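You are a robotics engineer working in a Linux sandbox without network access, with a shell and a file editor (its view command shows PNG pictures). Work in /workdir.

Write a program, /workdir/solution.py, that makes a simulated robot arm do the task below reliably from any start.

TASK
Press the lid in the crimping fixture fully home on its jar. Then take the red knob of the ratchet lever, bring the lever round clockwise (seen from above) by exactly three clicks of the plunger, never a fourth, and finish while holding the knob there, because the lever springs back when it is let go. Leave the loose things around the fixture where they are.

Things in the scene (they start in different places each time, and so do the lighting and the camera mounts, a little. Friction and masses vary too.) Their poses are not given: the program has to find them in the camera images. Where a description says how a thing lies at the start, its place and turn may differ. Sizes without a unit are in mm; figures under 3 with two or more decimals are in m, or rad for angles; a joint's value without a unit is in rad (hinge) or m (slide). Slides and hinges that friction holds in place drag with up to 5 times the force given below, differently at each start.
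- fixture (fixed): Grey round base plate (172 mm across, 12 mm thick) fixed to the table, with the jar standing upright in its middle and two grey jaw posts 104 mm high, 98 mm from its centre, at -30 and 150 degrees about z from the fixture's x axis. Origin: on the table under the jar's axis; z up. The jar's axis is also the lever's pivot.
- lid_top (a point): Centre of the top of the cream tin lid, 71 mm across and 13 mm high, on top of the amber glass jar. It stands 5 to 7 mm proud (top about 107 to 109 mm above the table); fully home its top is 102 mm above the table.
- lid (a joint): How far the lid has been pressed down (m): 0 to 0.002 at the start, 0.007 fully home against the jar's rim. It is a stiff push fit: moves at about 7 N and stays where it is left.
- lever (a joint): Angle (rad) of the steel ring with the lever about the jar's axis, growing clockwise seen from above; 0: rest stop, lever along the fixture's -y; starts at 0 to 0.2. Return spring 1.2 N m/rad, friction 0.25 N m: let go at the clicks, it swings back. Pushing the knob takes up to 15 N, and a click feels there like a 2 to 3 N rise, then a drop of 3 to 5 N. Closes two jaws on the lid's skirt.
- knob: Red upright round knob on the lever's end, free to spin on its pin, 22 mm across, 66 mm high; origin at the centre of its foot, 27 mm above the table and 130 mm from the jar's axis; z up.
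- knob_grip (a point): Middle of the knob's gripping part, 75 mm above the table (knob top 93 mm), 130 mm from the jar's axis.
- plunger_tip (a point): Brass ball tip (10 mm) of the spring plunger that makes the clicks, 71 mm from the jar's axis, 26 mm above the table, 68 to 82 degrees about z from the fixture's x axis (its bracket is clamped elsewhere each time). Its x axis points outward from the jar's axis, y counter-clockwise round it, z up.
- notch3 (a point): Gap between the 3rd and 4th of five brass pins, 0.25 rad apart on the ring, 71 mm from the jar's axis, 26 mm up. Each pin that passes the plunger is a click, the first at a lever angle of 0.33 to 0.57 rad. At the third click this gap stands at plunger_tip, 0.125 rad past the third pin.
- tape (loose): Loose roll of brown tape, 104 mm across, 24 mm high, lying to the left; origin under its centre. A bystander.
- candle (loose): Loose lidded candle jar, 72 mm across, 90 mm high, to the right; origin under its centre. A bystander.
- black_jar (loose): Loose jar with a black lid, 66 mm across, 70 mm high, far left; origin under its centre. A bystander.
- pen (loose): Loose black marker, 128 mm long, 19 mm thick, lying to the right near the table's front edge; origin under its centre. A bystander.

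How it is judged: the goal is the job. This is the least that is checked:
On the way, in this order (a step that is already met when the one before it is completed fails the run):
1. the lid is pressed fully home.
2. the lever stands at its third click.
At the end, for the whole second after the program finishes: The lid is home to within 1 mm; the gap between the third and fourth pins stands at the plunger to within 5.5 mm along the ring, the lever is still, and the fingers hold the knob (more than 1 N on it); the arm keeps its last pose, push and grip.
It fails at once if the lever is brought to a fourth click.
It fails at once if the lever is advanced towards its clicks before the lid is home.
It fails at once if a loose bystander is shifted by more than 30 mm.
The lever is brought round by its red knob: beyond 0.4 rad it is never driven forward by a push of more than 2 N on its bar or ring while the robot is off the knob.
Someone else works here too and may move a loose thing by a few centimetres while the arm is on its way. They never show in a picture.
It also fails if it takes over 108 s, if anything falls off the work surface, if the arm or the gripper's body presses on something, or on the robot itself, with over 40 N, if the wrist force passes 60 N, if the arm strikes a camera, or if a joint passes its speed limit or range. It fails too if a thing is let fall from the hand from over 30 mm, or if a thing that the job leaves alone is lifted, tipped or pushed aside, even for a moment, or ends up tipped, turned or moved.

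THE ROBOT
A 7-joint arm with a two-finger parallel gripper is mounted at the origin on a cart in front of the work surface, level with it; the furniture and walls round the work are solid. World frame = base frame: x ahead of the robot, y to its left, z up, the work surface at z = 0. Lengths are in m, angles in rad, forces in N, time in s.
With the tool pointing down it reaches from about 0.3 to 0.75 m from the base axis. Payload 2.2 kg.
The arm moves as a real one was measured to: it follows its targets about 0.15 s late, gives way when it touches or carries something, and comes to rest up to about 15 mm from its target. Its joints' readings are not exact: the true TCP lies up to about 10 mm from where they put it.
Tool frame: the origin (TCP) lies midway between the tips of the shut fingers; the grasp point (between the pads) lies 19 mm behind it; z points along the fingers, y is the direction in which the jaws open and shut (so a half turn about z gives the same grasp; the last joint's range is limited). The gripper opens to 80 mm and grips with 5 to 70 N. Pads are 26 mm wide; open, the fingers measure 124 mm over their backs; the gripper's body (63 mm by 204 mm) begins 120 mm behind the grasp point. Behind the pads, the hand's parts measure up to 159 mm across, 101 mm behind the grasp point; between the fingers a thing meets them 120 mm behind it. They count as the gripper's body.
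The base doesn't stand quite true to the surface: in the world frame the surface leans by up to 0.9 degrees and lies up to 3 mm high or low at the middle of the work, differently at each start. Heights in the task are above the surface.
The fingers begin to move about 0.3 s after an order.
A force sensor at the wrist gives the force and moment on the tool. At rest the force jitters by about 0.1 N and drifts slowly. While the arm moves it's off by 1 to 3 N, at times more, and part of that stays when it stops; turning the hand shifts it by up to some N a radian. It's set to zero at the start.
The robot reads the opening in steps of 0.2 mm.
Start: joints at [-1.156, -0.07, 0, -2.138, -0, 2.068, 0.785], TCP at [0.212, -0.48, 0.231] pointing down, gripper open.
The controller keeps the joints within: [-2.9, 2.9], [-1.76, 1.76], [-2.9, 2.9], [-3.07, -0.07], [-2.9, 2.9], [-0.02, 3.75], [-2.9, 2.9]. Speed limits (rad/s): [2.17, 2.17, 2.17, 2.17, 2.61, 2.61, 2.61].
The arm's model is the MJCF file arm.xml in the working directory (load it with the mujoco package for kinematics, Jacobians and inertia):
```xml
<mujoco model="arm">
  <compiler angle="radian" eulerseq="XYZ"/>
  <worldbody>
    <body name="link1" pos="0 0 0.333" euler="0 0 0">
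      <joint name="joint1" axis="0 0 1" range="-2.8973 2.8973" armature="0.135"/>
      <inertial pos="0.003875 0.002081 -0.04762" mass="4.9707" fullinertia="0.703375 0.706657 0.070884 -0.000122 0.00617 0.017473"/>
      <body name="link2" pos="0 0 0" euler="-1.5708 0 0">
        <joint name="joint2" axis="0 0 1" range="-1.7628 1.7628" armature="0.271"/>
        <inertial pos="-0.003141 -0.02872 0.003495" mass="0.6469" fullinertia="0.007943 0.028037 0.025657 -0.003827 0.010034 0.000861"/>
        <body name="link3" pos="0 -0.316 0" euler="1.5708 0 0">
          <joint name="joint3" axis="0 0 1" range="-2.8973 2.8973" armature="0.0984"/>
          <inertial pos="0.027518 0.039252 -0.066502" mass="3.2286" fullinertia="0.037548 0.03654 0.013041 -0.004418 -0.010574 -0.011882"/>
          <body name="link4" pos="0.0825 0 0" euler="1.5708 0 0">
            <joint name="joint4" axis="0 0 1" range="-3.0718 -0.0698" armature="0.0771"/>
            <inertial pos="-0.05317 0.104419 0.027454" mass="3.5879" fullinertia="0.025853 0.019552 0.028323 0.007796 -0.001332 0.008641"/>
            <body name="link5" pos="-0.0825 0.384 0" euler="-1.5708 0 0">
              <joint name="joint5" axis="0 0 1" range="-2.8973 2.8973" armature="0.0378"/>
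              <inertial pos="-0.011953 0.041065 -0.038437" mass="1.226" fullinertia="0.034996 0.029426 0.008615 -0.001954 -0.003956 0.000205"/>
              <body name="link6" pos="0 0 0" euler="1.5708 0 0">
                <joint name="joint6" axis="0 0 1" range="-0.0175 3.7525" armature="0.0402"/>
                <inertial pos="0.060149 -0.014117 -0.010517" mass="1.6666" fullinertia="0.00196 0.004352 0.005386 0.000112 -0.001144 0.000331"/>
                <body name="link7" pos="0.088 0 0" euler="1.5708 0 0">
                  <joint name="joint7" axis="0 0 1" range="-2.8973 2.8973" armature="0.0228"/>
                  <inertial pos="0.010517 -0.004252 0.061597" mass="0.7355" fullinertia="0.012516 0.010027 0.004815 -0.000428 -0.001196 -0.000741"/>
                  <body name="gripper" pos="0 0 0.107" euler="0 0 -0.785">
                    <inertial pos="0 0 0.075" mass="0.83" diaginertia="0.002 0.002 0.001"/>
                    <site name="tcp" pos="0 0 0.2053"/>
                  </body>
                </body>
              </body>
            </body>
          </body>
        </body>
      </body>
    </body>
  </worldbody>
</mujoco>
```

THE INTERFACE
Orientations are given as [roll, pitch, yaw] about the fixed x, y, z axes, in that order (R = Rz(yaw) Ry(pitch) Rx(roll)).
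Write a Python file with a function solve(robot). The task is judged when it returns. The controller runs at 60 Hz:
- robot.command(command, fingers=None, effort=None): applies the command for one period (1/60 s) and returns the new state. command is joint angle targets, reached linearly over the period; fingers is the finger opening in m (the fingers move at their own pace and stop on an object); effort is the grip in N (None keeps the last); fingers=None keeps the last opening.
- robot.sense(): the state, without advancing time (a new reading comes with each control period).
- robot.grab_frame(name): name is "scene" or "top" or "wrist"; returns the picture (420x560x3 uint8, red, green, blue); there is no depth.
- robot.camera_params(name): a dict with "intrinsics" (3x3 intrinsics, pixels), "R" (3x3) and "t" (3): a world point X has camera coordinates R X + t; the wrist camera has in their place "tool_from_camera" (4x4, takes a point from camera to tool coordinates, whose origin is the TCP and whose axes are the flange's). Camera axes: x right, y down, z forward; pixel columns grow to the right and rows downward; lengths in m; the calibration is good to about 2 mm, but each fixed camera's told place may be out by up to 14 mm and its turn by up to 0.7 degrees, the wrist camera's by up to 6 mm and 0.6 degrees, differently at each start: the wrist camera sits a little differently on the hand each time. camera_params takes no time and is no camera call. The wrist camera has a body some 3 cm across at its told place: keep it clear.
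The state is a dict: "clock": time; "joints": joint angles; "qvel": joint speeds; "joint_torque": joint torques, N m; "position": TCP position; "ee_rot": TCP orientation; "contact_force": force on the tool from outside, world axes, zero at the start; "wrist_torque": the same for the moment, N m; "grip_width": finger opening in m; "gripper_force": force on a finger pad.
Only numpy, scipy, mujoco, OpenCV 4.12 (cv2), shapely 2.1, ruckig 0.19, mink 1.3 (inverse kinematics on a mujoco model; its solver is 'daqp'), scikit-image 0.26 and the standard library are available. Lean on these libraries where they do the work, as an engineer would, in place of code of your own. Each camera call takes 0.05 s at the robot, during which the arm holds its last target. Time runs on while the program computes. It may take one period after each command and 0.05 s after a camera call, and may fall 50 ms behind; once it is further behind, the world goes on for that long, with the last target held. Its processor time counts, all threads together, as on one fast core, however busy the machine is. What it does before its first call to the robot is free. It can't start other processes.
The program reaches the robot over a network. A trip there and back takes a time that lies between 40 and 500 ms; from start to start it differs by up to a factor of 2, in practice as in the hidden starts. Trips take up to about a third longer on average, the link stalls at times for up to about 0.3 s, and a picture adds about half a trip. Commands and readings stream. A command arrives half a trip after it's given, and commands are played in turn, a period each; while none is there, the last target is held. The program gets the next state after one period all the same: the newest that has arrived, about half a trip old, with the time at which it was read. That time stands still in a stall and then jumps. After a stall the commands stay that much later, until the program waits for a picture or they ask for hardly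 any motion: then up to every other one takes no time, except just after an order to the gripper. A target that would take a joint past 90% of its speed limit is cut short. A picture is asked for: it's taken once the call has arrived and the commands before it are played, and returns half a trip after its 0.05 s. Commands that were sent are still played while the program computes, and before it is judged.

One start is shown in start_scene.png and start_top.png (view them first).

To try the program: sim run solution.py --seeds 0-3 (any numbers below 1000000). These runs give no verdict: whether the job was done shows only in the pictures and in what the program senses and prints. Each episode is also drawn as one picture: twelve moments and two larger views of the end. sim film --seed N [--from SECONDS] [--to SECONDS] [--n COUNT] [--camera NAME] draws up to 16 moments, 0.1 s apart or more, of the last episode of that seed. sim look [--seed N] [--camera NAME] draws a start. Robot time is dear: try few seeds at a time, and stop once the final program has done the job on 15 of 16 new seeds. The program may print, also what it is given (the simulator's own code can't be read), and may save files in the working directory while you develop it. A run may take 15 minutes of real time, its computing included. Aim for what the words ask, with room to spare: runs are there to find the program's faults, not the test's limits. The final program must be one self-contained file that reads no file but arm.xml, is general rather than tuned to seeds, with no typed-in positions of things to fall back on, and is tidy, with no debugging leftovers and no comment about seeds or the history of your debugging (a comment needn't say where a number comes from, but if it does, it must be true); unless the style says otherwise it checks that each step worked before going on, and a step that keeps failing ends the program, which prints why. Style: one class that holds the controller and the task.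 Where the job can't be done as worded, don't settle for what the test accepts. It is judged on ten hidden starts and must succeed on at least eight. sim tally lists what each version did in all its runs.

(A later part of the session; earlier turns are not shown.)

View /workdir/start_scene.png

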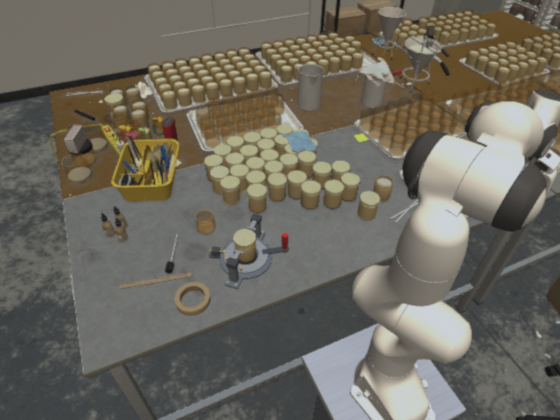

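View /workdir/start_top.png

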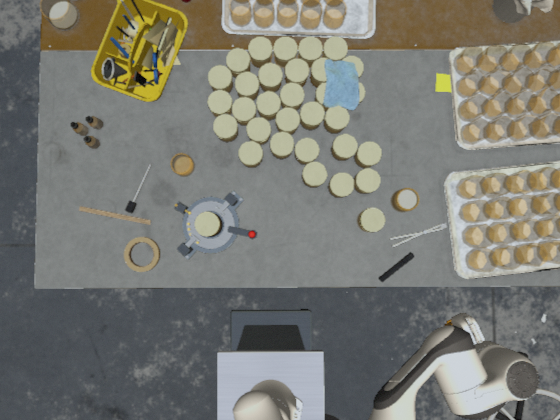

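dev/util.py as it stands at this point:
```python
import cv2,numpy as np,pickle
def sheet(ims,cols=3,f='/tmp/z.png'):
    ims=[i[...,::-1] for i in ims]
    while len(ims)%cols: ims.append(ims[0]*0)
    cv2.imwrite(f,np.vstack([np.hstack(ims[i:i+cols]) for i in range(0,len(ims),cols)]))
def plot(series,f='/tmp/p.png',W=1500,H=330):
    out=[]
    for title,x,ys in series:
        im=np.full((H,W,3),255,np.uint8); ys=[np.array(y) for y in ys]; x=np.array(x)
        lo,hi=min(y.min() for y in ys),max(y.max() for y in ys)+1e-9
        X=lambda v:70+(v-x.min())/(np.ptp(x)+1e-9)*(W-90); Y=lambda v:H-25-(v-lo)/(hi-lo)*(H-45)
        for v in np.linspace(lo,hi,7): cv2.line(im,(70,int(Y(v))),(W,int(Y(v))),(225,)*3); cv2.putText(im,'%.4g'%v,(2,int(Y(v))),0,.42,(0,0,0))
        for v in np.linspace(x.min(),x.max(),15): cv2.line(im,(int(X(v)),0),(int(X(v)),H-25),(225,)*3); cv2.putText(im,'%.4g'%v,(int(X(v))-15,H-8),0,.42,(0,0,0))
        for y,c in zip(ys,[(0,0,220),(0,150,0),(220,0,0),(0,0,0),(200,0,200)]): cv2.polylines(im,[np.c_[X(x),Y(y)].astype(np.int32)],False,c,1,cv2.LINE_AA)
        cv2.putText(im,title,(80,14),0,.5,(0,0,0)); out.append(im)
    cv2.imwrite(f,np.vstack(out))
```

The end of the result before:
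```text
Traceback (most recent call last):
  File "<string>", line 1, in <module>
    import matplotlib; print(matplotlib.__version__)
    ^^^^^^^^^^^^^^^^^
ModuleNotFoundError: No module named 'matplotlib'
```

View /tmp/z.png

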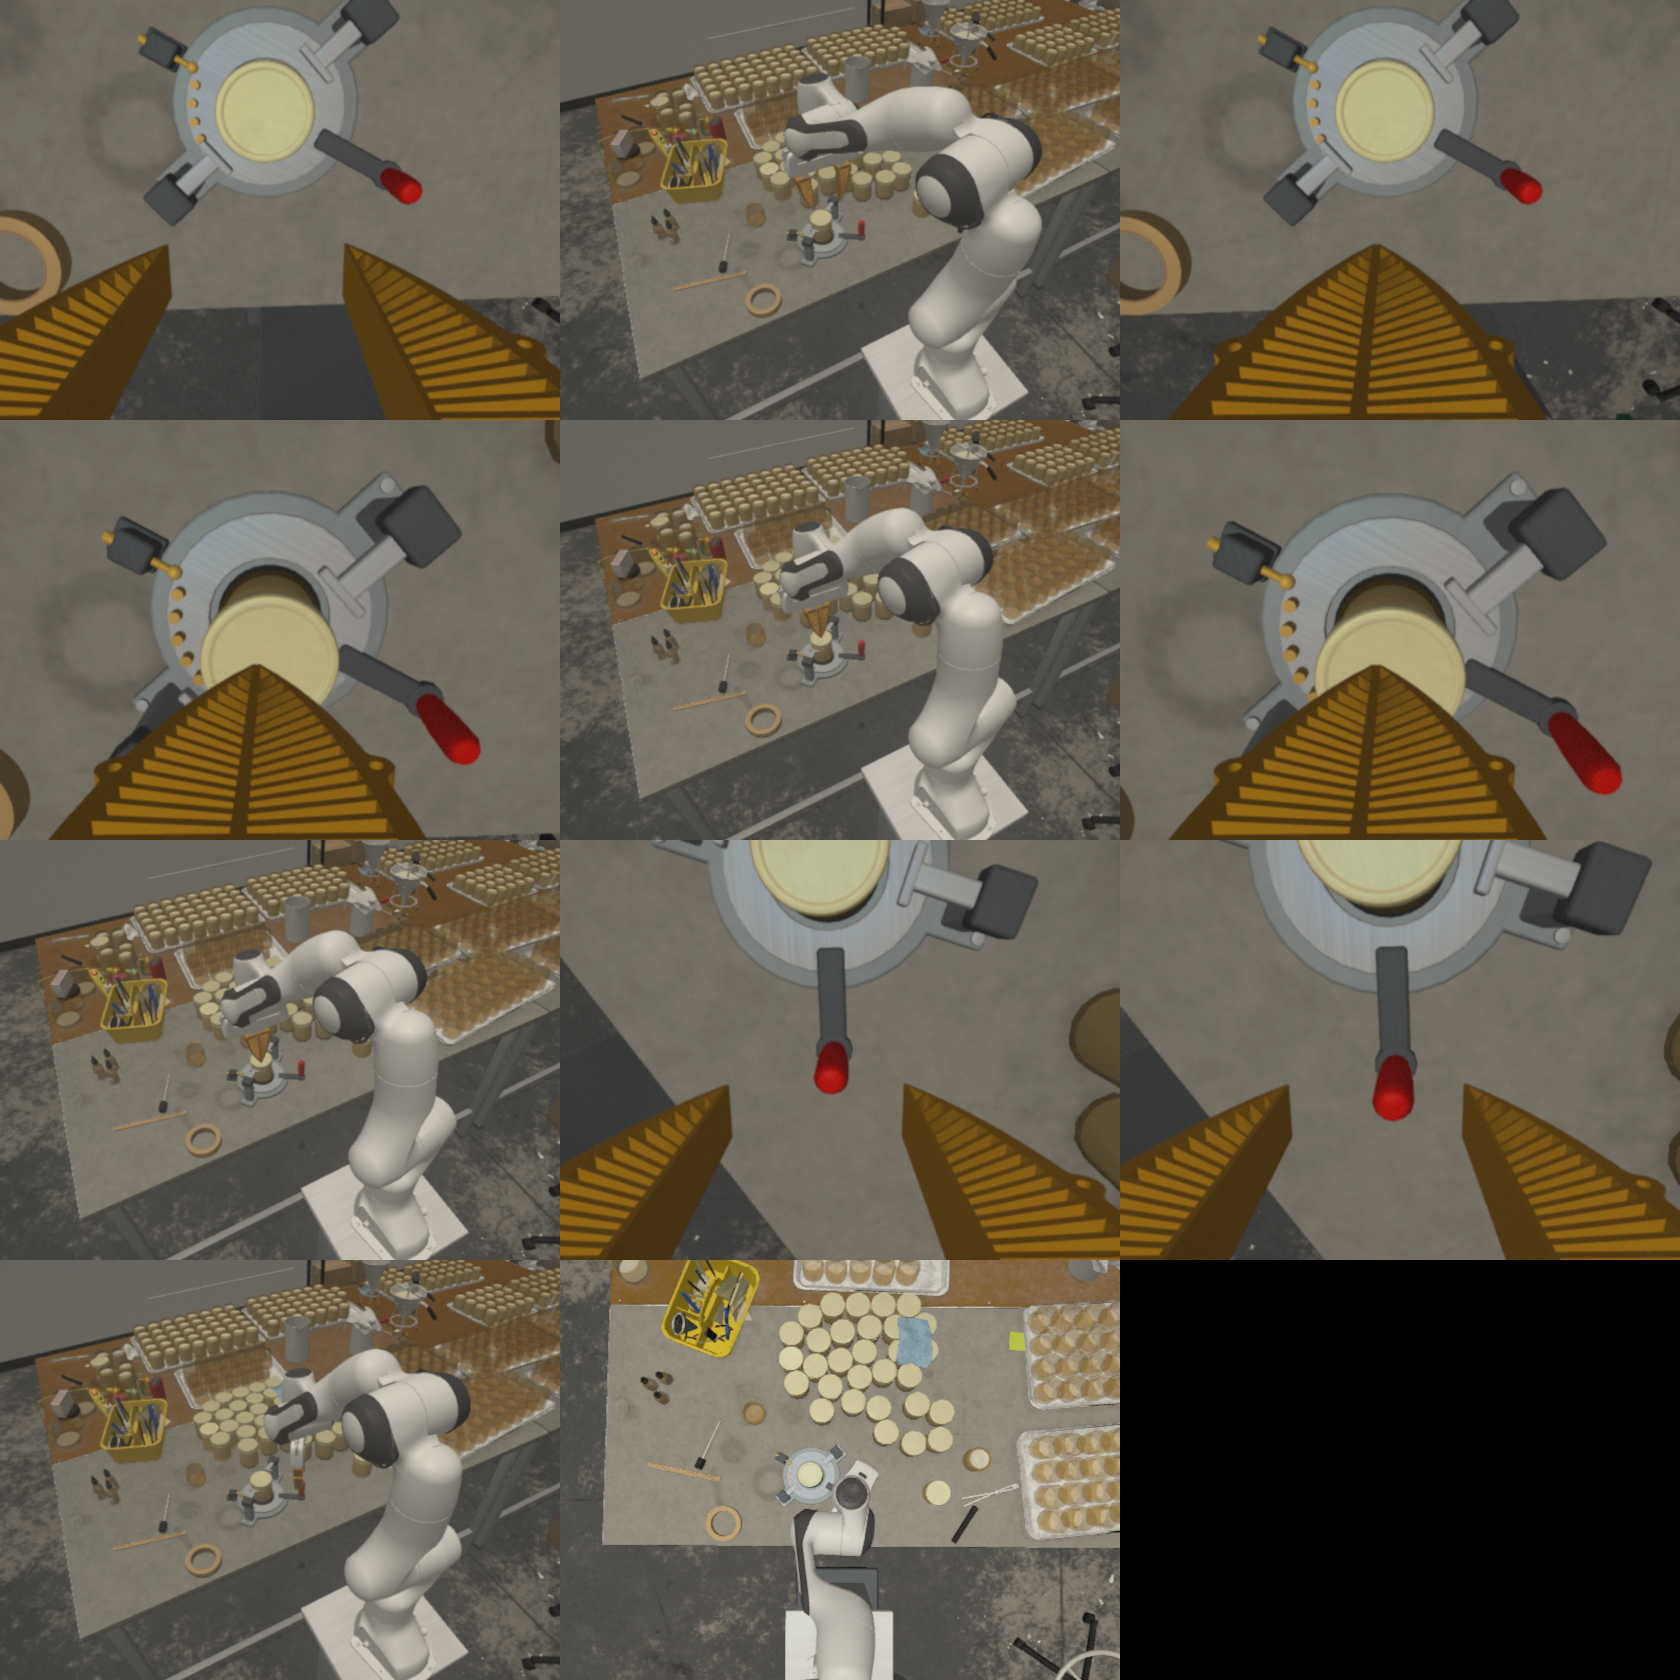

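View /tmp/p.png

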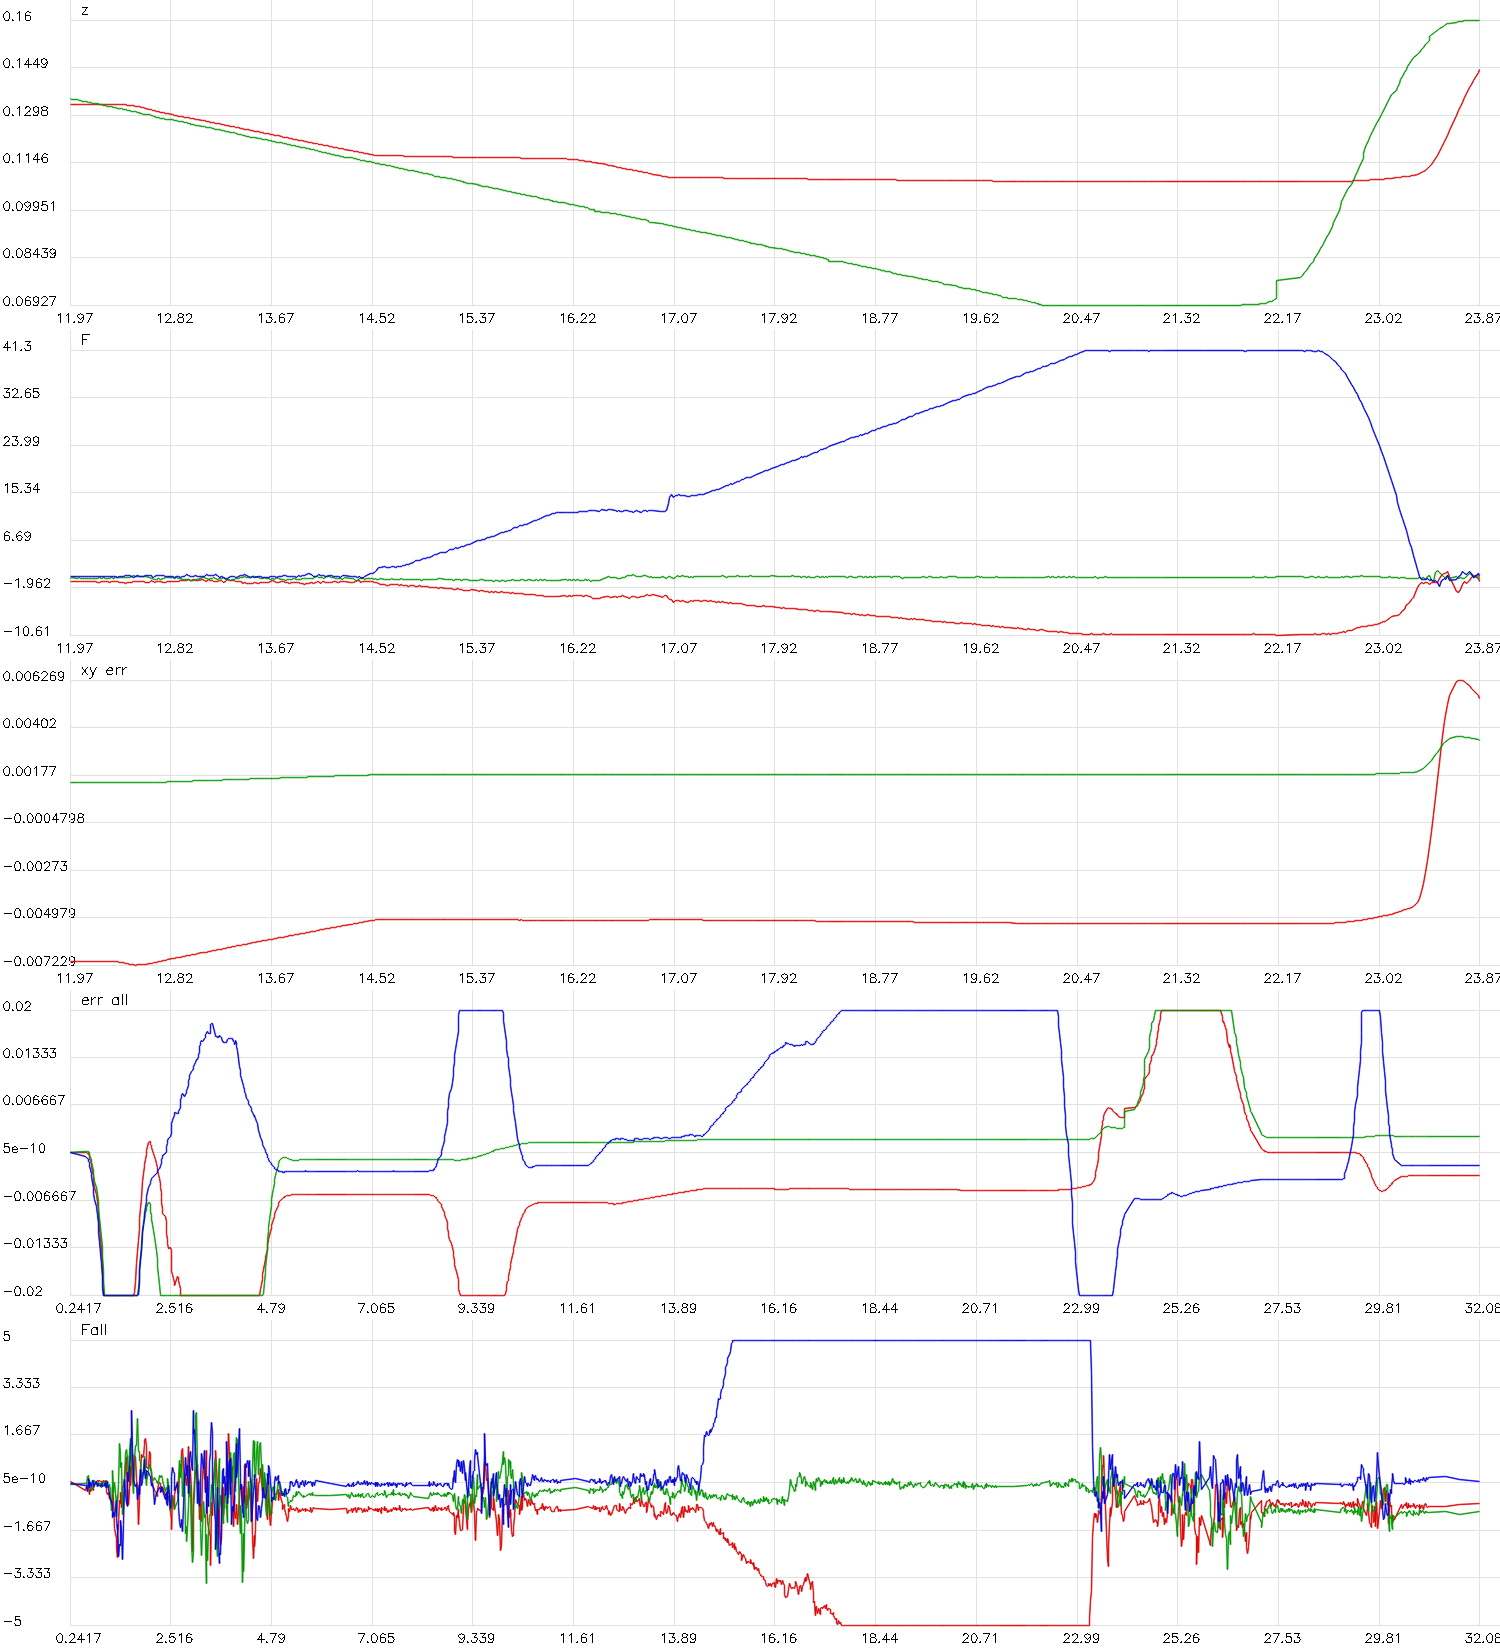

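```bash
cd /workdir/dev; python -c "
from util import *
log,fr=pickle.load(open('p1.pkl','rb'))
z=lambda im,x,y,w,h,k:cv2.resize(im[y:y+h,x:x+w],None,fx=k,fy=k,interpolation=cv2.INTER_CUBIC)
sheet([z(fr[4]['im'],130,20,160,160,5),z(fr[4]['im'],175,200,160,160,5),z(fr[10]['im'],195,160,160,160,5),z(fr[2]['im'],110,200,160,160,5)],2)
im=fr[4]['im']
for n,(x,y) in dict(lid=(265,110),pin=(195,85),tip=(192,67),ring=(265,30),table=(450,100),knob=(407,188),knobside=(392,180),finger=(255,260),f2=(230,290),post=(170,200)).items(): print(n,im[y,x],cv2.cvtColor(im,cv2.COLOR_RGB2HSV)[y,x])
for f in fr: print(f['name'],f['tag'],f['st']['clock'],f['st']['position'],f['st']['ee_rot'],f['st']['grip_width'])
L=[l for l in log if l['tag']=='press']
for l in L[::60]: print(np.round(l['tq']-l['joints'],4),np.round(l['joint_torque'],2))
"
```

View /tmp/z.png

```text
lid [186 188 135] [ 31  72 188]
pin [177 144  82] [ 20 137 177]
tip [181 146  73] [ 20 152 181]
ring [143 150 147] [ 77  12 150]
table [116 110 100] [ 19  35 116]
knob [172  36  24] [  2 219 172]
knobside [94 16 15] [  0 214  94]
finger [70 50 15] [ 19 200  70]
f2 [123  87  20] [ 20 214 123]
post [70 74 73] [83 14 74]
top  0.2417 [ 0.21149074 -0.48028285  0.22893445] [ 3.14158478  0.00398062 -1.15599344] 0.080608
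scene  0.6 [ 0.21144979 -0.48019237  0.22844351] [ 3.14158283  0.00492012 -1.15599006] 0.080608
wrist look 6.125 [0.49249798 0.08726455 0.2373999 ] [ 3.13627637  0.0108986  -0.01663885] 0.080608
scene look 6.4917 [0.49249571 0.08726955 0.23740127] [ 3.13628196  0.01089938 -0.01663447] 0.080608
wrist look 8.3333 [0.49249707 0.08726549 0.237398  ] [ 3.13627888  0.0109042  -0.01663765] 0.000458
wrist above 11.65 [0.55138898 0.08969032 0.13319559] [ 3.14009097  0.01464349 -0.01531758] 0.000458
scene above 11.9583 [0.55139119 0.08969378 0.13319775] [ 3.14009423  0.01463325 -0.0153124 ] 0.000458
wrist press 21.5417 [0.55318156 0.09004546 0.10844501] [ 3.14027139  0.01539034 -0.01536752] 0.000458
scene press 21.85 [0.55318289 0.09004493 0.10844386] [ 3.14026943  0.01539269 -0.01536935] 0.000458
wrist knob 28.925 [ 0.49153126 -0.0221638   0.15618901] [-3.11984095  0.01216676  1.01999987] 0.079921
wrist knob 31.3 [ 0.48830241 -0.02199435  0.11316025] [-3.1230751   0.01025922  1.02000562] 0.079921
scene knob 31.6167 [ 0.48830518 -0.02199438  0.11316507] [-3.12308436  0.01025028  1.0200048 ] 0.079921
top knob 32.0833 [ 0.48830209 -0.02199785  0.11316057] [-3.12307782  0.01025939  1.01999969] 0.079921
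[ 0.0031  0.0052 -0.0072  0.0084 -0.      0.0115 -0.0194] [ -0.89 -34.35  -1.15  22.97   0.28   3.27  -0.5 ]
[ 0.0031  0.008  -0.0072  0.0015 -0.      0.0233 -0.0194] [ -0.9  -34.34  -1.16  22.32   0.25   3.3   -0.48]
[ 0.0031  0.0043 -0.0072 -0.0049 -0.      0.0278 -0.0194] [ -0.91 -34.72  -1.14  21.61   0.26   3.3   -0.5 ]
[ 0.0031  0.0077 -0.0072 -0.0108 -0.      0.0382 -0.0194] [ -0.93 -33.1   -1.13  20.     0.23   3.29  -0.5 ]
[ 0.0031  0.0201 -0.0072 -0.0153  0.      0.0549 -0.0194] [ -0.93 -29.63  -1.17  17.59   0.24   3.25  -0.49]
[ 0.0031  0.0253 -0.0072 -0.0139  0.      0.0569 -0.0194] [ -0.94 -29.01  -1.15  17.1    0.26   3.16  -0.48]
[ 0.0031  0.0386 -0.0072 -0.017   0.      0.0728 -0.0194] [ -0.96 -25.23  -1.16  14.63   0.24   3.13  -0.49]
[ 0.0031  0.0528 -0.0072 -0.0195  0.      0.0887 -0.0194] [ -0.96 -21.7   -1.18  12.38   0.25   3.08  -0.49]
[ 0.0031  0.0672 -0.0072 -0.0215  0.      0.1045 -0.0194] [ -0.97 -18.    -1.2   10.04   0.24   3.04  -0.49]
[ 0.0031  0.0702 -0.0072 -0.0214 -0.      0.107  -0.0194] [ -0.98 -16.01  -1.21   8.78   0.24   3.01  -0.49]
```

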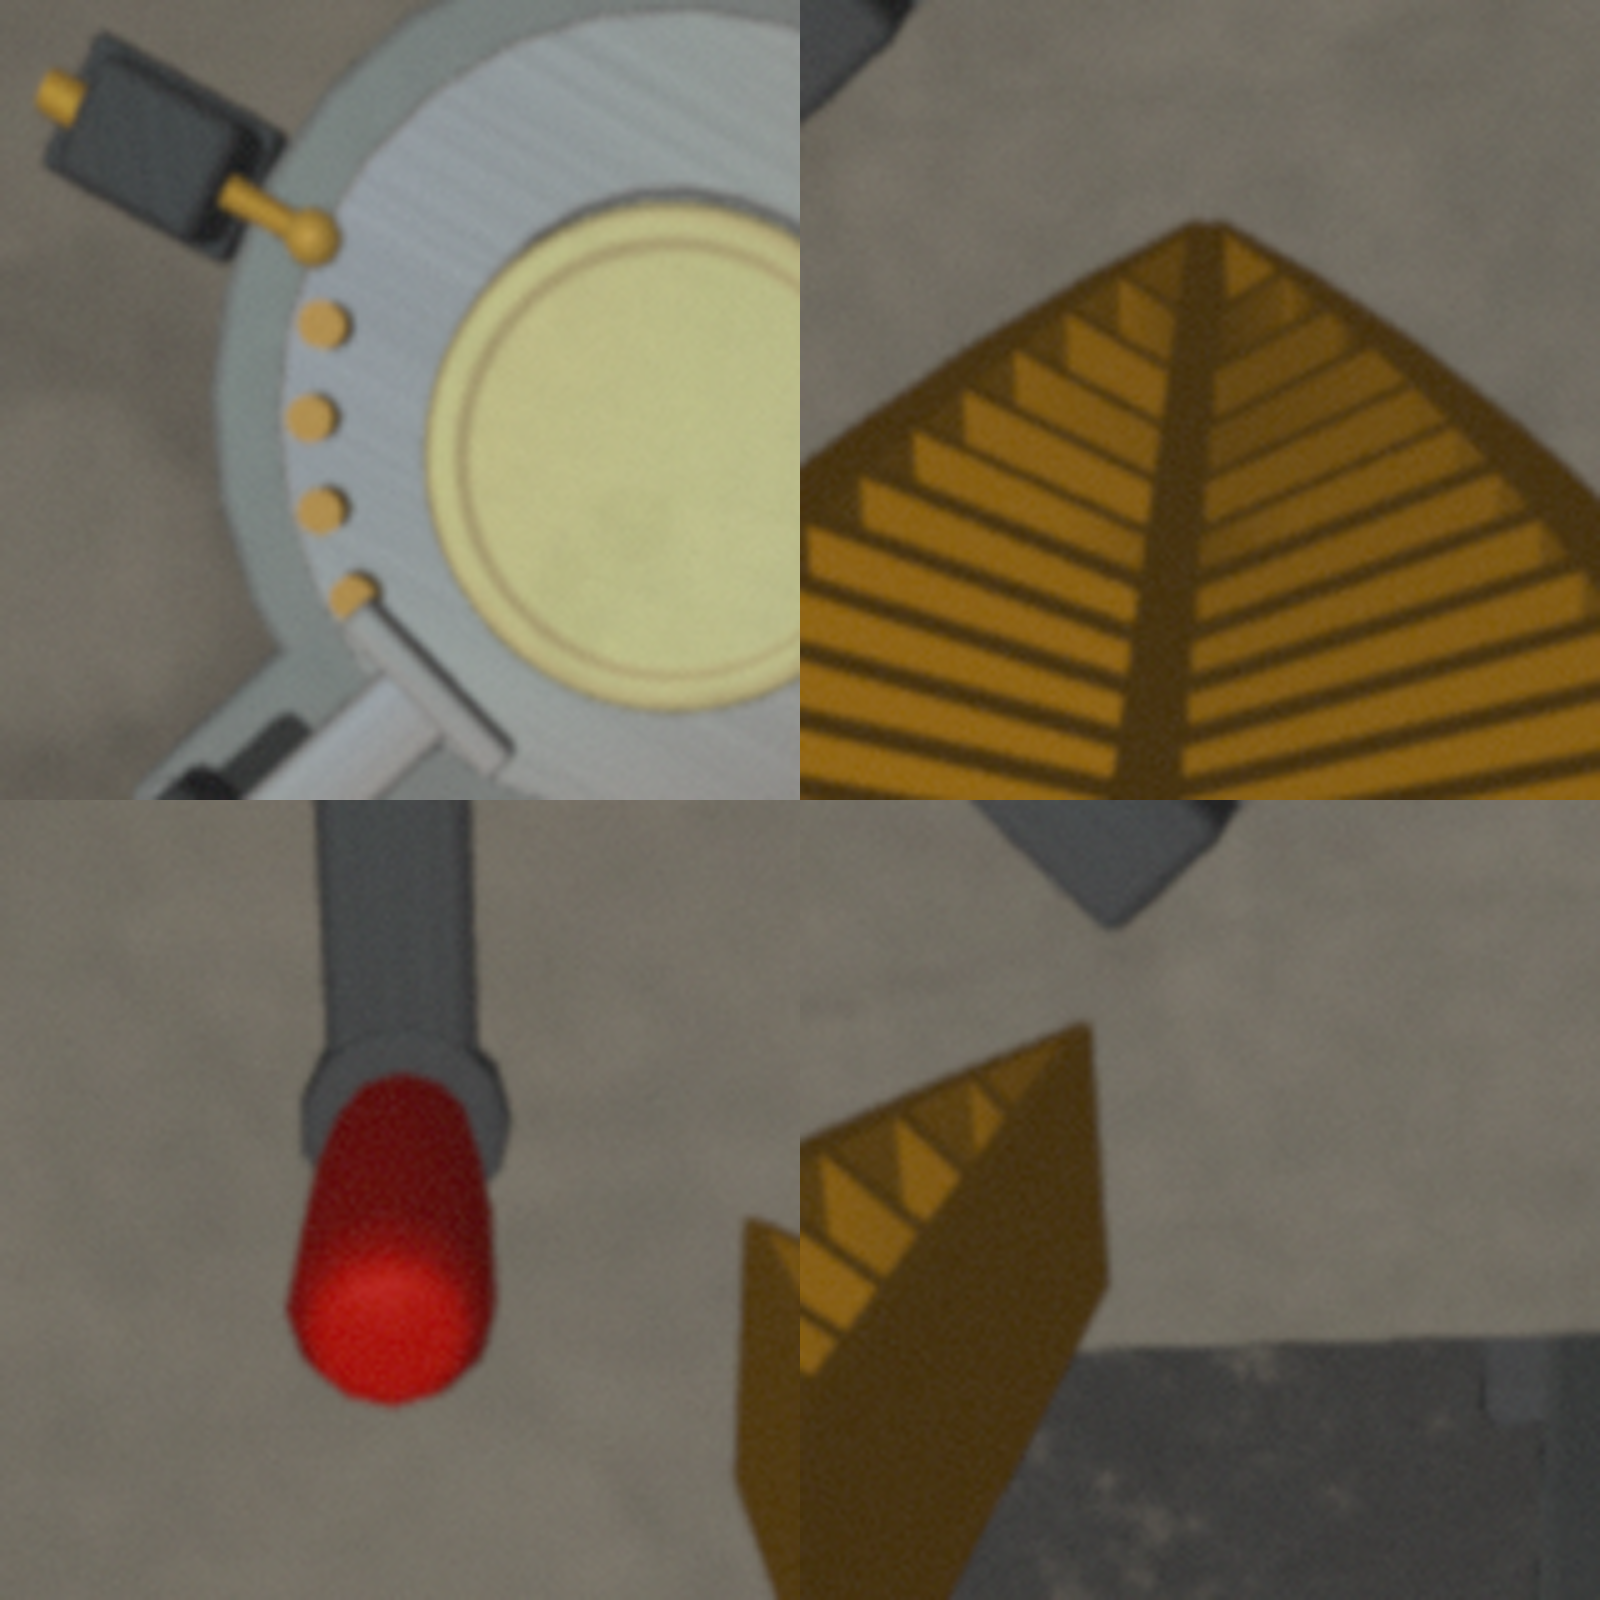

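```bash
cd /workdir; cat > solution.py <<'E'
"""Press the lid home, then bring the ratchet lever round by three clicks and hold it there.

The top camera finds the fixture and the wrist camera measures it. All places are kept in the frame
of the arm's own readings: the fingertips correct the wrist camera's mount, and the seated lid gives
the height of the table. Lever angles ("turns") count clockwise from where the lever was found.
"""
from dataclasses import dataclass

import cv2
import mink
import mujoco
import numpy as np
from ruckig import InputParameter, Ruckig, Synchronization, Trajectory
from scipy import ndimage
from scipy.spatial.transform import Rotation
from skimage.filters import threshold_otsu

DT = 1 / 60

# The fixture (m, rad); heights are above the table.
LID_RADIUS, LID_PROUD_Z, LID_HOME_Z = 0.0355, 0.108, 0.102
LEVER_RADIUS, LEVER_BAR_Z = 0.130, 0.025
KNOB_RADIUS, KNOB_SHOULDER_Z, KNOB_GRIP_Z = 0.011, 0.089, 0.075
PIN_RADIUS, PIN_Z, PIN_PITCH = 0.071, 0.026, 0.25
FIRST_CLICK = (0.13, 0.57)  # turn from the lever's start to its first click
PIN1_FROM_KNOB = np.radians(90 + 75) + 0.45  # counter-clockwise round the jar
CLICKS = 3

# The hand.
GRASP_DEPTH = 0.019
FINGERTIP_CORNER = np.array([0.013, 0.0, 0.0])  # of the shut fingers, on the camera's side
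OPENING, GRIP_FORCE = 0.065, 50.0

# Pressing and turning.
PRESS_MARGIN, PRESS_LIMIT = 10.0, 45.0  # N beyond the lid's sliding force; N at most
TURN_SPEED, TURN_TOLERANCE, TURN_FORCE_LIMIT = 0.11, 0.015, 32.0
ATTEMPTS = 3


class StepFailed(Exception):
    """A step of the task could not be done or confirmed."""


def wrap(angle):
    return (angle + np.pi) % (2 * np.pi) - np.pi


def bearing(vector):
    return np.arctan2(vector[1], vector[0])


def polar(centre, radius, angle):
    """Points in the plane round `centre`; `radius` and `angle` broadcast."""
    return centre + np.stack([radius * np.cos(angle), radius * np.sin(angle)], axis=-1)


def rotation(rpy):
    return Rotation.from_euler("xyz", rpy).as_matrix()


@dataclass
class View:
    """A picture with its camera: a point X lies at R X + t in camera coordinates."""

    image: np.ndarray
    K: np.ndarray
    R: np.ndarray
    t: np.ndarray

    @property
    def eye(self):
        return -self.R.T @ self.t

    def colours(self):
        """Maps of brightness, yellowness and redness, the last two independent of exposure."""
        r, g, b = cv2.split(cv2.GaussianBlur(self.image.astype(np.float32), (0, 0), 0.7))
        return (r + g + b) / 3, (r + g - 2 * b) / (r + g + 30), (r - np.maximum(g, b)) / (r + 15)

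    def sample(self, channel, xy, z):
        """The map's values where the points `xy` at height z appear."""
        points = np.concatenate([xy, np.full(xy.shape[:-1] + (1,), z)], axis=-1)
        u, v, w = np.moveaxis((points @ self.R.T + self.t) @ self.K.T, -1, 0)
        return ndimage.map_coordinates(channel, [v / w, u / w], order=1, mode="nearest")

    def on_plane(self, pixels, z):
        """Where the rays through the pixels meet the level plane at height z."""
        rays = np.column_stack([pixels, np.ones(len(pixels))]) @ np.linalg.inv(self.K).T @ self.R
        return self.eye[:2] + rays[:, :2] * (z - self.eye[2]) / rays[:, 2:]

    def outlines(self, mask, z):
        """The outlines of the mask's patches, laid on the plane at height z."""
        contours, _ = cv2.findContours(mask.astype(np.uint8), cv2.RETR_EXTERNAL, cv2.CHAIN_APPROX_NONE)
        return [self.on_plane(c[:, 0], z) for c in contours if len(c) >= 12]


class CrimpTask:
    """The arm's controller and the task."""

    def __init__(self, robot):
        model = mujoco.MjModel.from_xml_path("arm.xml")
        self.arm = mink.Configuration(model)
        self.tcp_task = mink.FrameTask("tcp", "site", 1.0, 1.0, lm_damping=1e-6)
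        self.elbow_task = mink.PostureTask(model, cost=[0, 0, 0.02, 0, 0, 0, 0])
        self.elbow_task.set_target(np.zeros(7))
        self.limits = [mink.ConfigurationLimit(model)]

        self.robot = robot
        self.state = robot.sense()
        self.stale = 0  # periods since the last new reading
        self.arm.update(np.array(self.state["joints"]))
        self.target = np.append(self.state["position"], self.state["ee_rot"][2])  # x, y, z, yaw
        self.wrist = robot.camera_params("wrist")
        self.mount = np.array(self.wrist["tool_from_camera"], dtype=float)
        self.table_z = 0.0

    # ---- motion

    def step(self, target=None, **gripper):
        """Command one period, with the tool pointing down at `target` (default: as before)."""
        if target is not None:
            self.target = np.array(target, dtype=float)
            turn = mink.SO3.from_matrix(rotation([np.pi, 0, self.target[3]]))
            self.tcp_task.set_target(mink.SE3.from_rotation_and_translation(turn, self.target[:3]))
            for _ in range(2):
                velocity = mink.solve_ik(self.arm, [self.tcp_task, self.elbow_task], 1.0, "daqp",
                                         damping=1e-6, limits=self.limits)
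                self.arm.integrate_inplace(velocity, 1.0)
        last_clock = self.state["clock"]
        self.state = self.robot.command(self.arm.q.copy(), **gripper)
        self.stale = 0 if self.state["clock"] > last_clock else self.stale + 1

    @property
    def link_stalled(self):
        return self.stale > 4

    def hold(self, seconds):
        """Keep the target until the readings have moved on by this long; return those readings."""
        end, readings = self.state["clock"] + seconds, []
        while self.state["clock"] < end:
            self.step()
            readings.append(self.state)
        return readings

    def settle(self):
        """Wait for the commands under way to be played and for the arm to come to rest."""
        self.hold(0.6)
        for _ in range(12):
            places = [s["position"] for s in self.hold(0.25)]
            if len(places) > 3 and np.ptp(places, axis=0).max() < 0.0004:
                return

    def move(self, xy, z, yaw, speed=0.25):
        """Move the target in a straight line; z is a height above the table."""
        plan, path = InputParameter(4), Trajectory(4)
        plan.current_position = list(self.target)
        plan.target_position = [*xy, z + self.table_z, self.target[3] + wrap(yaw - self.target[3])]
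        plan.max_velocity = [speed] * 3 + [1.0]
        plan.max_acceleration = [0.5] * 3 + [2.0]
        plan.max_jerk = [2.5] * 3 + [10.0]
        plan.synchronization = Synchronization.Phase
        Ruckig(4).calculate(plan, path)
        for t in np.arange(DT, path.duration + DT, DT):
            self.step(path.at_time(min(t, path.duration))[0])

    def place(self, xy, z, yaw, tolerance, speed=0.25):
        """Move, then take out the error the arm comes to rest with; return what is left in plan."""
        wanted = np.append(xy, z)
        aim = wanted.copy()
        for _ in range(ATTEMPTS + 1):
            self.move(aim[:2], aim[2], yaw, speed)
            self.settle()
            error = wanted + [0, 0, self.table_z] - self.state["position"]
            if np.linalg.norm(error[:2]) < tolerance and abs(error[2]) < 0.006:
                break
            aim += np.clip(error, -0.015, 0.015)
        return np.linalg.norm(error[:2])

    def set_fingers(self, opening):
        """Order the fingers and wait until they stop; return the width they stop at."""
        self.step(fingers=opening, effort=GRIP_FORCE)
        self.hold(1.2)
        for _ in range(10):
            if np.ptp([s["grip_width"] for s in self.hold(0.25)]) < 0.0005:
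                break
        return self.state["grip_width"]

    def resting_force(self):
        return np.mean([s["contact_force"] for s in self.hold(0.25)], axis=0)

    # ---- vision

    def wrist_view(self):
        """A wrist picture, taken at rest, with heights counted from the table."""
        image = self.robot.grab_frame("wrist")
        self.hold(0.05)
        tool = rotation(self.state["ee_rot"])
        eye = self.state["position"] + tool @ self.mount[:3, 3] - [0, 0, self.table_z]
        R = (tool @ self.mount[:3, :3]).T
        return View(image, np.array(self.wrist["intrinsics"]), R, -R @ eye)

    def attempt(self, action, *args):
        """Repeat a step that leaves the scene as it is until it works."""
        for remaining in reversed(range(ATTEMPTS)):
            try:
                return action(*args)
            except StepFailed as failure:
                if not remaining:
                    raise
                print(f"{failure}; trying again")

    def find_fixture(self):
        """Jar axis and knob from above: a cream disc joined to a red spot by a dark bar."""
        camera = self.robot.camera_params("top")
        view = View(self.robot.grab_frame("top"), *(np.array(camera[k]) for k in ("intrinsics", "R", "t")))
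        bright, yellow, red = view.colours()
        headings = np.linspace(0, 2 * np.pi, 120, endpoint=False)[:, None]
        around = np.linspace(0, 2 * np.pi, 24, endpoint=False)
        along = np.linspace(0.028, 0.055, 6)
        found = []
        for outline in view.outlines(red > 0.45, KNOB_GRIP_Z):
            if not 0.012 < np.ptp(outline, axis=0).max() < 0.045:
                continue
            knob = outline.mean(axis=0)
            axes = polar(knob, LEVER_RADIUS, headings)
            disc = view.sample(yellow, polar(axes, 0.026, around), LID_PROUD_Z).mean(axis=1)
            ring = view.sample(yellow, polar(axes, 0.055, around), LID_PROUD_Z).mean(axis=1)
            bar = polar(knob, along, headings)
            on_bar, left, right = (
                view.sample(bright, polar(bar, side, headings + np.pi / 2), LEVER_BAR_Z).mean(axis=1)
                for side in (0.0, 0.02, -0.02))
            score = np.minimum(disc - ring, 1 - on_bar / np.minimum(left, right))
            found.append((score.max(), axes[score.argmax(), 0], knob))
        score, axis, knob = max(found, key=lambda f: f[0], default=(0, None, None))
        if score < 0.07:
            raise StepFailed("the top camera shows no lid with a lever and red knob beside it")
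        return axis, knob

    def find_lid(self, guess, z):
        """Centre of the lid near `guess`, from the wrist camera."""
        view = self.wrist_view()
        yellow = view.colours()[1]
        nearby = polar(guess, np.linspace(0.005, 0.055, 20)[:, None], np.linspace(0, 2 * np.pi, 60))
        level = threshold_otsu(np.clip(view.sample(yellow, nearby, z), -0.05, 0.3))
        mask = cv2.morphologyEx((yellow > level).astype(np.uint8), cv2.MORPH_OPEN, np.ones((15, 15)))
        for outline in view.outlines(mask, z):
            centre, size, _ = cv2.fitEllipse((1000 * outline).astype(np.float32))
            centre, radii = np.array(centre) / 1000, np.array(size) / 2000
            if np.linalg.norm(centre - guess) < 0.05 and np.all(abs(radii - LID_RADIUS) < 0.004):
                return centre, view
        raise StepFailed("the wrist camera does not show the lid")

    @staticmethod
    def find_knob(view, guess):
        """The knob's axis: one radius short of the far end of its red silhouette."""
        for outline in view.outlines(view.colours()[2] > 0.45, KNOB_SHOULDER_Z):
            rays = outline - view.eye[:2]
            outward = rays.mean(axis=0) / np.linalg.norm(rays.mean(axis=0))
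            sideways = np.array([-outward[1], outward[0]])
            depth, side = rays @ outward, rays @ sideways
            knob = view.eye[:2] + (depth.max() - KNOB_RADIUS) * outward + (side.max() + side.min()) / 2 * sideways
            if np.linalg.norm(knob - guess) < 0.05 and abs(np.ptp(side) - 2 * KNOB_RADIUS) < 0.006:
                return knob
        raise StepFailed("the wrist camera does not show the knob")

    def correct_mount(self):
        """Shift the wrist camera so that the shut fingers' tip, seen against the lid, is where it should be."""
        view = self.wrist_view()
        tip = self.mount[:3, :3].T @ (FINGERTIP_CORNER - self.mount[:3, 3])
        left, top = np.round((view.K @ tip)[:2] / tip[2]).astype(int) - 30
        window = cv2.GaussianBlur(view.image, (0, 0), 0.7)[top:top + 61, left:left + 61, 2]
        count, labels = cv2.connectedComponents((window < threshold_otsu(window)).astype(np.uint8))
        rows, columns = np.nonzero(labels == labels[-1, 30])
        if labels[-1, 30] == 0 or not 3 < rows.min() < 57:
            raise StepFailed("the fingertips do not show against the lid")
        pixel = [left + columns[rows <= rows.min() + 2].mean(), top + rows.min() - 0.5, 1]
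        ray = np.linalg.solve(view.K, pixel)
        shift = self.mount[:3, :3] @ (tip - ray * (tip @ ray) / (ray @ ray))
        self.mount[:3, 3] += shift
        return rotation(self.state["ee_rot"]) @ shift

    def measure_ratchet(self, axis, knob):
        """Refine the jar's axis and the knob; measure the turn that brings pin 1 to the plunger."""
        axis, view = self.find_lid(axis, LID_HOME_Z)
        knob = self.find_knob(view, knob)
        yellow = view.colours()[1]

        def brass(radii, angles):
            return view.sample(yellow, polar(axis, radii[:, None], angles), PIN_Z).mean(axis=0)

        def peak(angles, profile, what):
            profile = ndimage.gaussian_filter1d(profile, 0.02 / (angles[1] - angles[0]))
            if np.ptp(profile) < 0.12 or profile.argmax() in (0, len(profile) - 1):
                raise StepFailed(f"the wrist camera does not show the {what}")
            return angles[profile.argmax()]

        angles = bearing(knob - axis) + PIN1_FROM_KNOB + np.arange(-0.11, 0.11, 0.002)
        radii = PIN_RADIUS + np.linspace(-0.004, 0.004, 9)
        pin1 = peak(angles, (brass(radii, angles) + brass(radii, angles + PIN_PITCH)) / 2, "pins")
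        angles = pin1 - np.arange(FIRST_CLICK[0] - 0.05, FIRST_CLICK[1] + 0.08, 0.002)[::-1]
        plunger = peak(angles, brass(PIN_RADIUS + np.linspace(0.007, 0.015, 9), angles), "plunger")
        return axis, knob, pin1 - plunger

    def look_over(self, xy, height, yaw, tolerance):
        """Bring the wrist camera over a point, with the TCP at this height."""
        offset = rotation([np.pi, 0, yaw]) @ self.mount[:3, 3]
        self.place(xy - offset[:2], height, yaw, tolerance)

    # ---- the lid

    def press_lid(self):
        """Push down until the lid has slid and then stands firm against a clearly greater force."""
        zero = self.resting_force()[2]
        heights, forces = [], []
        sliding, wanted = None, PRESS_LIMIT
        while True:
            height, force = self.state["position"][2], self.state["contact_force"][2] - zero
            heights.append(height)
            forces.append(force)
            if sliding is None and force > 3:
                # The lid slides when the last 3 mm went by under load at a steady force.
                recent = np.array(forces)[np.array(heights) < height + 0.003]
                if recent.min() > 3 and np.ptp(recent) < 1.5 + 0.1 * force:
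                    sliding = np.median(recent)
                    wanted = min(sliding + PRESS_MARGIN, PRESS_LIMIT)
            if np.median(forces[-5:]) > wanted:
                break
            if height < LID_HOME_Z - 0.02 or height - self.target[2] > 0.08:
                raise StepFailed("the fingers found no lid to press")
            speed = 0 if self.link_stalled else np.clip(0.0006 * (wanted - force), 0.002, 0.009)
            self.step(self.target - [0, 0, speed * DT, 0])
        self.settle()
        seated = self.state["position"][2]
        travel = np.array(heights)[np.array(forces) < 2].min() - seated
        force = self.resting_force()[2] - zero
        if sliding is None or not 0.004 < travel < 0.012 or heights[-1] - seated > 0.001:
            raise StepFailed(f"the lid did not seat: it gave {1000 * travel:.1f} mm under {force:.0f} N")
        print(f"lid home: slid at {sliding:.0f} N, gave {1000 * travel:.1f} mm, firm at {force:.0f} N")
        self.table_z = seated + 0.001 - LID_HOME_Z

    # ---- the lever

    def take_knob(self, axis, knob):
        """Grip the knob with the jaws along its path; return where it stood."""
        yaw = bearing(axis - knob)
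        self.step(fingers=OPENING)
        self.move(self.target[:2], max(self.target[2] - self.table_z, 0.14), self.target[3], 0.1)
        self.move(knob, 0.14, yaw)
        self.place(knob, 0.12, yaw, 0.008)
        knob = self.find_knob(self.wrist_view(), knob)
        if self.place(knob, KNOB_GRIP_Z - GRASP_DEPTH, yaw, 0.002, speed=0.08) > 0.005:
            raise StepFailed("the hand did not come to rest round the knob")
        width = self.set_fingers(0.0)
        if not self.holds_knob():
            self.set_fingers(OPENING)
            raise StepFailed(f"the fingers shut to {1000 * width:.0f} mm, not on the knob")
        return knob

    def holds_knob(self):
        return abs(self.state["grip_width"] - 2 * KNOB_RADIUS) < 0.006 and self.state["gripper_force"] > 5

    def grasp_point(self):
        return (self.state["position"] - GRASP_DEPTH * rotation(self.state["ee_rot"])[:, 2])[:2]

    def turn_lever(self, axis, knob, first_click):
        start = bearing(knob - axis)
        axis = polar(knob, -LEVER_RADIUS, start)
        goal = first_click + (CLICKS - 0.5) * PIN_PITCH
        origin, lead = self.target.copy(), 0.0
        print("turn", self.state["clock"], *axis, *knob, first_click)
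        while True:
            turn = wrap(start - bearing(self.grasp_point() - axis))
            if turn > goal - TURN_TOLERANCE:
                break
            if np.linalg.norm(self.state["contact_force"]) > TURN_FORCE_LIMIT or lead - turn > 0.4:
                raise StepFailed("the lever is stuck")
            lead += DT * (0 if self.link_stalled else np.clip(0.6 * (goal - turn), 0.015, TURN_SPEED))
            shift = polar(axis, LEVER_RADIUS, start - lead) - knob
            self.step(origin + [*shift, 0, -lead])
        self.settle()
        print("end", wrap(start - bearing(self.grasp_point() - axis)), goal, lead)

    # ---- the job

    def run(self):
        axis, knob = self.attempt(self.find_fixture)
        yaw = bearing(knob - axis) + np.pi / 2
        self.step(fingers=0.0, effort=GRIP_FORCE)
        self.move(self.target[:2], 0.29, self.target[3])
        self.look_over(polar(axis, 0.03, yaw), 0.27, yaw, 0.02)
        lid, _ = self.attempt(self.find_lid, axis, LID_PROUD_Z)
        knob, axis = knob + lid - axis, lid

        self.place(axis, 0.135, yaw, 0.008, speed=0.15)
        axis = axis + self.attempt(self.correct_mount)[:2]
        self.place(axis, 0.13, yaw, 0.006)
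        self.press_lid()
        self.move(self.target[:2], 0.14, yaw, speed=0.08)

        self.look_over(axis, 0.21, yaw, 0.01)
        axis, knob, first_click = self.attempt(self.measure_ratchet, axis, knob)
        print("survey", axis, knob, np.linalg.norm(axis - knob), first_click, self.table_z)
        knob = self.attempt(self.take_knob, axis, knob)
        self.turn_lever(axis, knob, first_click)


def solve(robot):
    try:
        CrimpTask(robot).run()
    except StepFailed as failure:
        print(f"stopped: {failure}")
E
cat > dev/rec.py <<'E'

import pickle as _pk, traceback as _tb, os as _os
_solve=solve
class _Rec:
    def __init__(s,r): s.r=r; s.log=[]; s.fr=[]; s.last=None
    def sense(s): s.last=s.r.sense(); return s.last
    def command(s,q,**k):
        s.last=s.r.command(q,**k); s.q=q; s.log.append(dict(s.last,tq=q)); return s.last
    def camera_params(s,n): return s.r.camera_params(n)
    def grab_frame(s,n):
        im=s.r.grab_frame(n); s.fr.append(dict(name=n,im=im,st=s.last,par=s.r.camera_params(n))); return im
def solve(robot):
    r=_Rec(robot)
    try: _solve(r)
    except Exception: print(_tb.format_exc())
    for n in ('top','scene','wrist'): r.grab_frame(n)
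    f='dev/log_%d.pkl'%(int(abs(r.camera_params('top')['t'][0])*1e7)%100000)
    _pk.dump((r.log,r.fr),open(f,'wb')); print(f)
E
cat > dev/offline.py <<'E'
import sys; sys.path.insert(0,'/workdir')
import solution as S, pickle, numpy as np
log,fr=pickle.load(open('dev/p1.pkl','rb'))
class R:
    i=0
    def sense(s): return fr[s.i]['st']
    def camera_params(s,n): return [f for f in fr if f['name']==n][0]['par']
    def grab_frame(s,n): return fr[s.i]['im']
r=R(); t=S.CrimpTask(r); t.hold=lambda s:None
def at(i): r.i=i; t.state=fr[i]['st']
a,k=t.find_fixture(); print(a,k)
at(4); l,_=t.find_lid(a,.108); print(l)
at(5); print(t.correct_mount())
t.table_z=.0074
at(4); print(t.measure_ratchet(l,k))
for i in (4,5,7,9,10): at(i); print(t.find_knob(t.wrist_view(),k))
E
python dev/offline.py
```

```text
[0.55608543 0.08827318] [ 0.49108543 -0.02431012]
[0.55623242 0.08371954]
[ 0.00311139  0.00102039 -0.00106997]
(array([0.55946088, 0.08468204]), array([ 0.4966866 , -0.02646734]), np.float64(0.18200000000000016))
[ 0.4966866  -0.02646734]
[ 0.49648596 -0.02764972]
[ 0.49604347 -0.02771226]
[ 0.49352263 -0.02781926]
[ 0.49347575 -0.02727141]
```

```bash
cd /workdir; cat >> dev/offline.py <<'E'
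at(4); ax,kn,fc=t.measure_ratchet(l,k); v=t.wrist_view()
import cv2
ang=S.bearing(kn-ax)+S.PIN1_FROM_KNOB+np.arange(-.7,1.1,.0012); rad=np.arange(.125,.05,-.0001)
P=S.polar(ax,rad[:,None],ang)
im=np.dstack([v.sample(v.image[...,c].astype(float),P,.026) for c in (2,1,0)]).astype(np.uint8).copy()
for a in (0,.25,.5,.75,-fc): x=int((a+.7)/.0012); cv2.line(im,(x,0),(x,750),(0,0,255))
for rr in (.071,.078,.086): y=int((.125-rr)/.0001); cv2.line(im,(0,y),(1500,y),(255,0,0))
cv2.imwrite('/tmp/z.png',im)
E
python dev/offline.py >/dev/null
```

View /tmp/z.png

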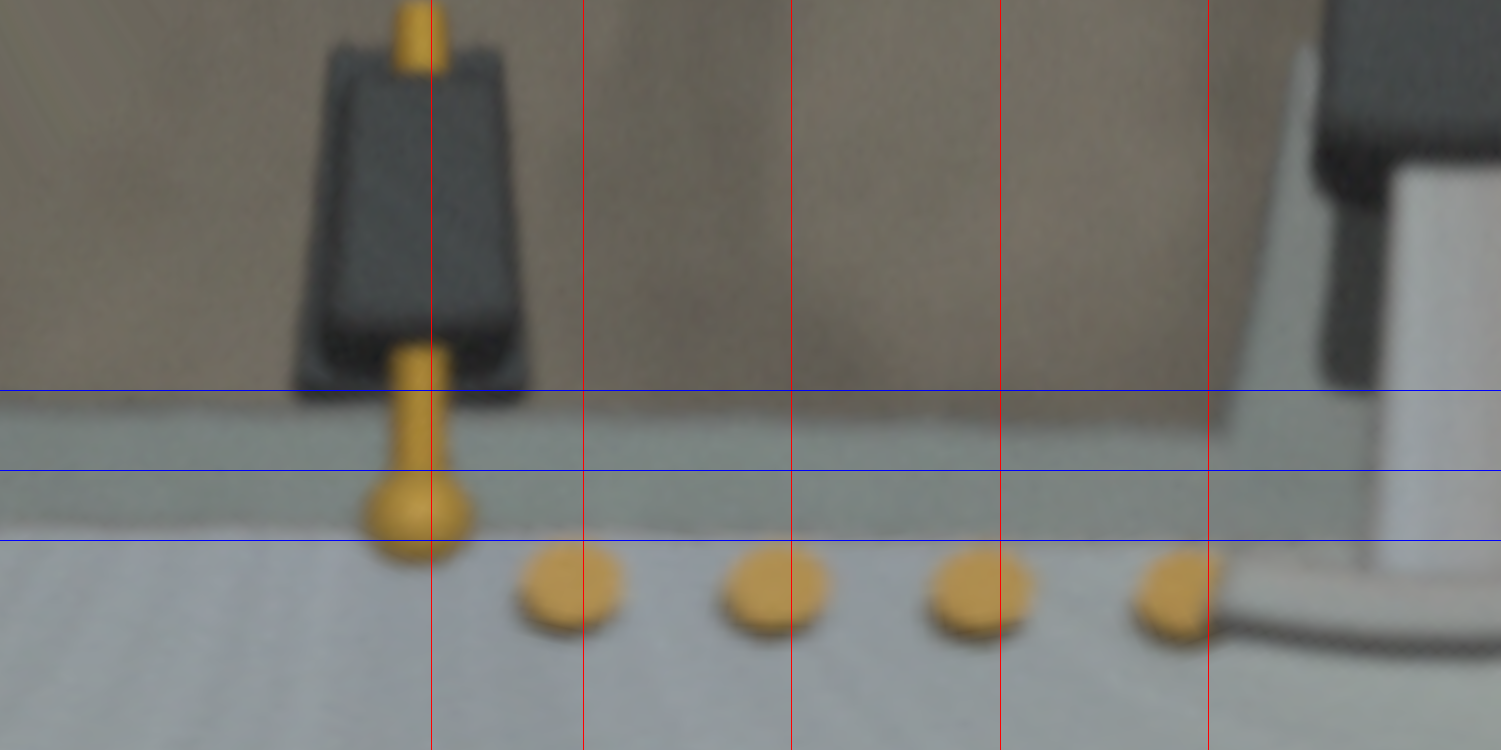

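```bash
cd /workdir; python - <<'E'
s=open('solution.py').read()
s=s.replace("PIN_RADIUS, PIN_Z, PIN_PITCH = 0.071, 0.026, 0.25","PIN_Z, PIN_PITCH = 0.026, 0.25\nPIN_RADII = np.linspace(0.063, 0.070, 8)  # band round the jar's axis in which the pins show\nSTEM_RADII = np.linspace(0.078, 0.086, 8)  # and the plunger's stem")
s=s.replace("        radii = PIN_RADIUS + np.linspace(-0.004, 0.004, 9)\n","").replace("(brass(radii, angles) + brass(radii, angles + PIN_PITCH))","(brass(PIN_RADII, angles) + brass(PIN_RADII, angles + PIN_PITCH))").replace("PIN_RADIUS + np.linspace(0.007, 0.015, 9)","STEM_RADII")
open('solution.py','w').write(s)
E
cat solution.py dev/rec.py > dev/t.py; sim run dev/t.py --seeds 0-1
```

```text
seed 0: ran (45.68 s, 0.07 s of it while the program computed)
  peaks (forces smoothed over 0.04 s; joint_speed as a share of its limit): {'wrist_N': 23.23, 'joint_speed': 0.46}
  printed:
    lid home: slid at 12 N, gave 7.3 mm, firm at 23 N
    survey [0.56065985 0.08493677] [ 0.49786151 -0.02544921] 0.12699879796415883 0.17800000000000016 0.008345993802361187
    turn 31.775 0.5602912045051952 0.08431686595810906 0.49384389077785 -0.0274183321596719 0.17800000000000016
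    end 0.7947062621306715 0.8030000000000002 0.9438452555152669
    dev/log_9297.pkl
seed 1: ran (46.44 s, 0.1 s of it while the program computed)
  peaks (forces smoothed over 0.04 s; joint_speed as a share of its limit): {'wrist_N': 23.39, 'joint_speed': 0.46}
  printed:
    lid home: slid at 12 N, gave 7.2 mm, firm at 23 N
    survey [0.48479657 0.17889709] [0.50195272 0.0517479 ] 0.12830141107451645 0.38200000000000034 0.005667453132565073
    turn 30.6833 0.48483221658709785 0.17857768420134618 0.4992509254923069 0.04937977077583125 0.38200000000000034
    end 1.0001726781219809 1.0070000000000003 1.1594067695909647
    dev/log_40779.pkl
seed 0 drawn, picture: /workdir/pics/film_4_0.png
seed 1 drawn, picture: /workdir/pics/film_4_1.png
2 run
```

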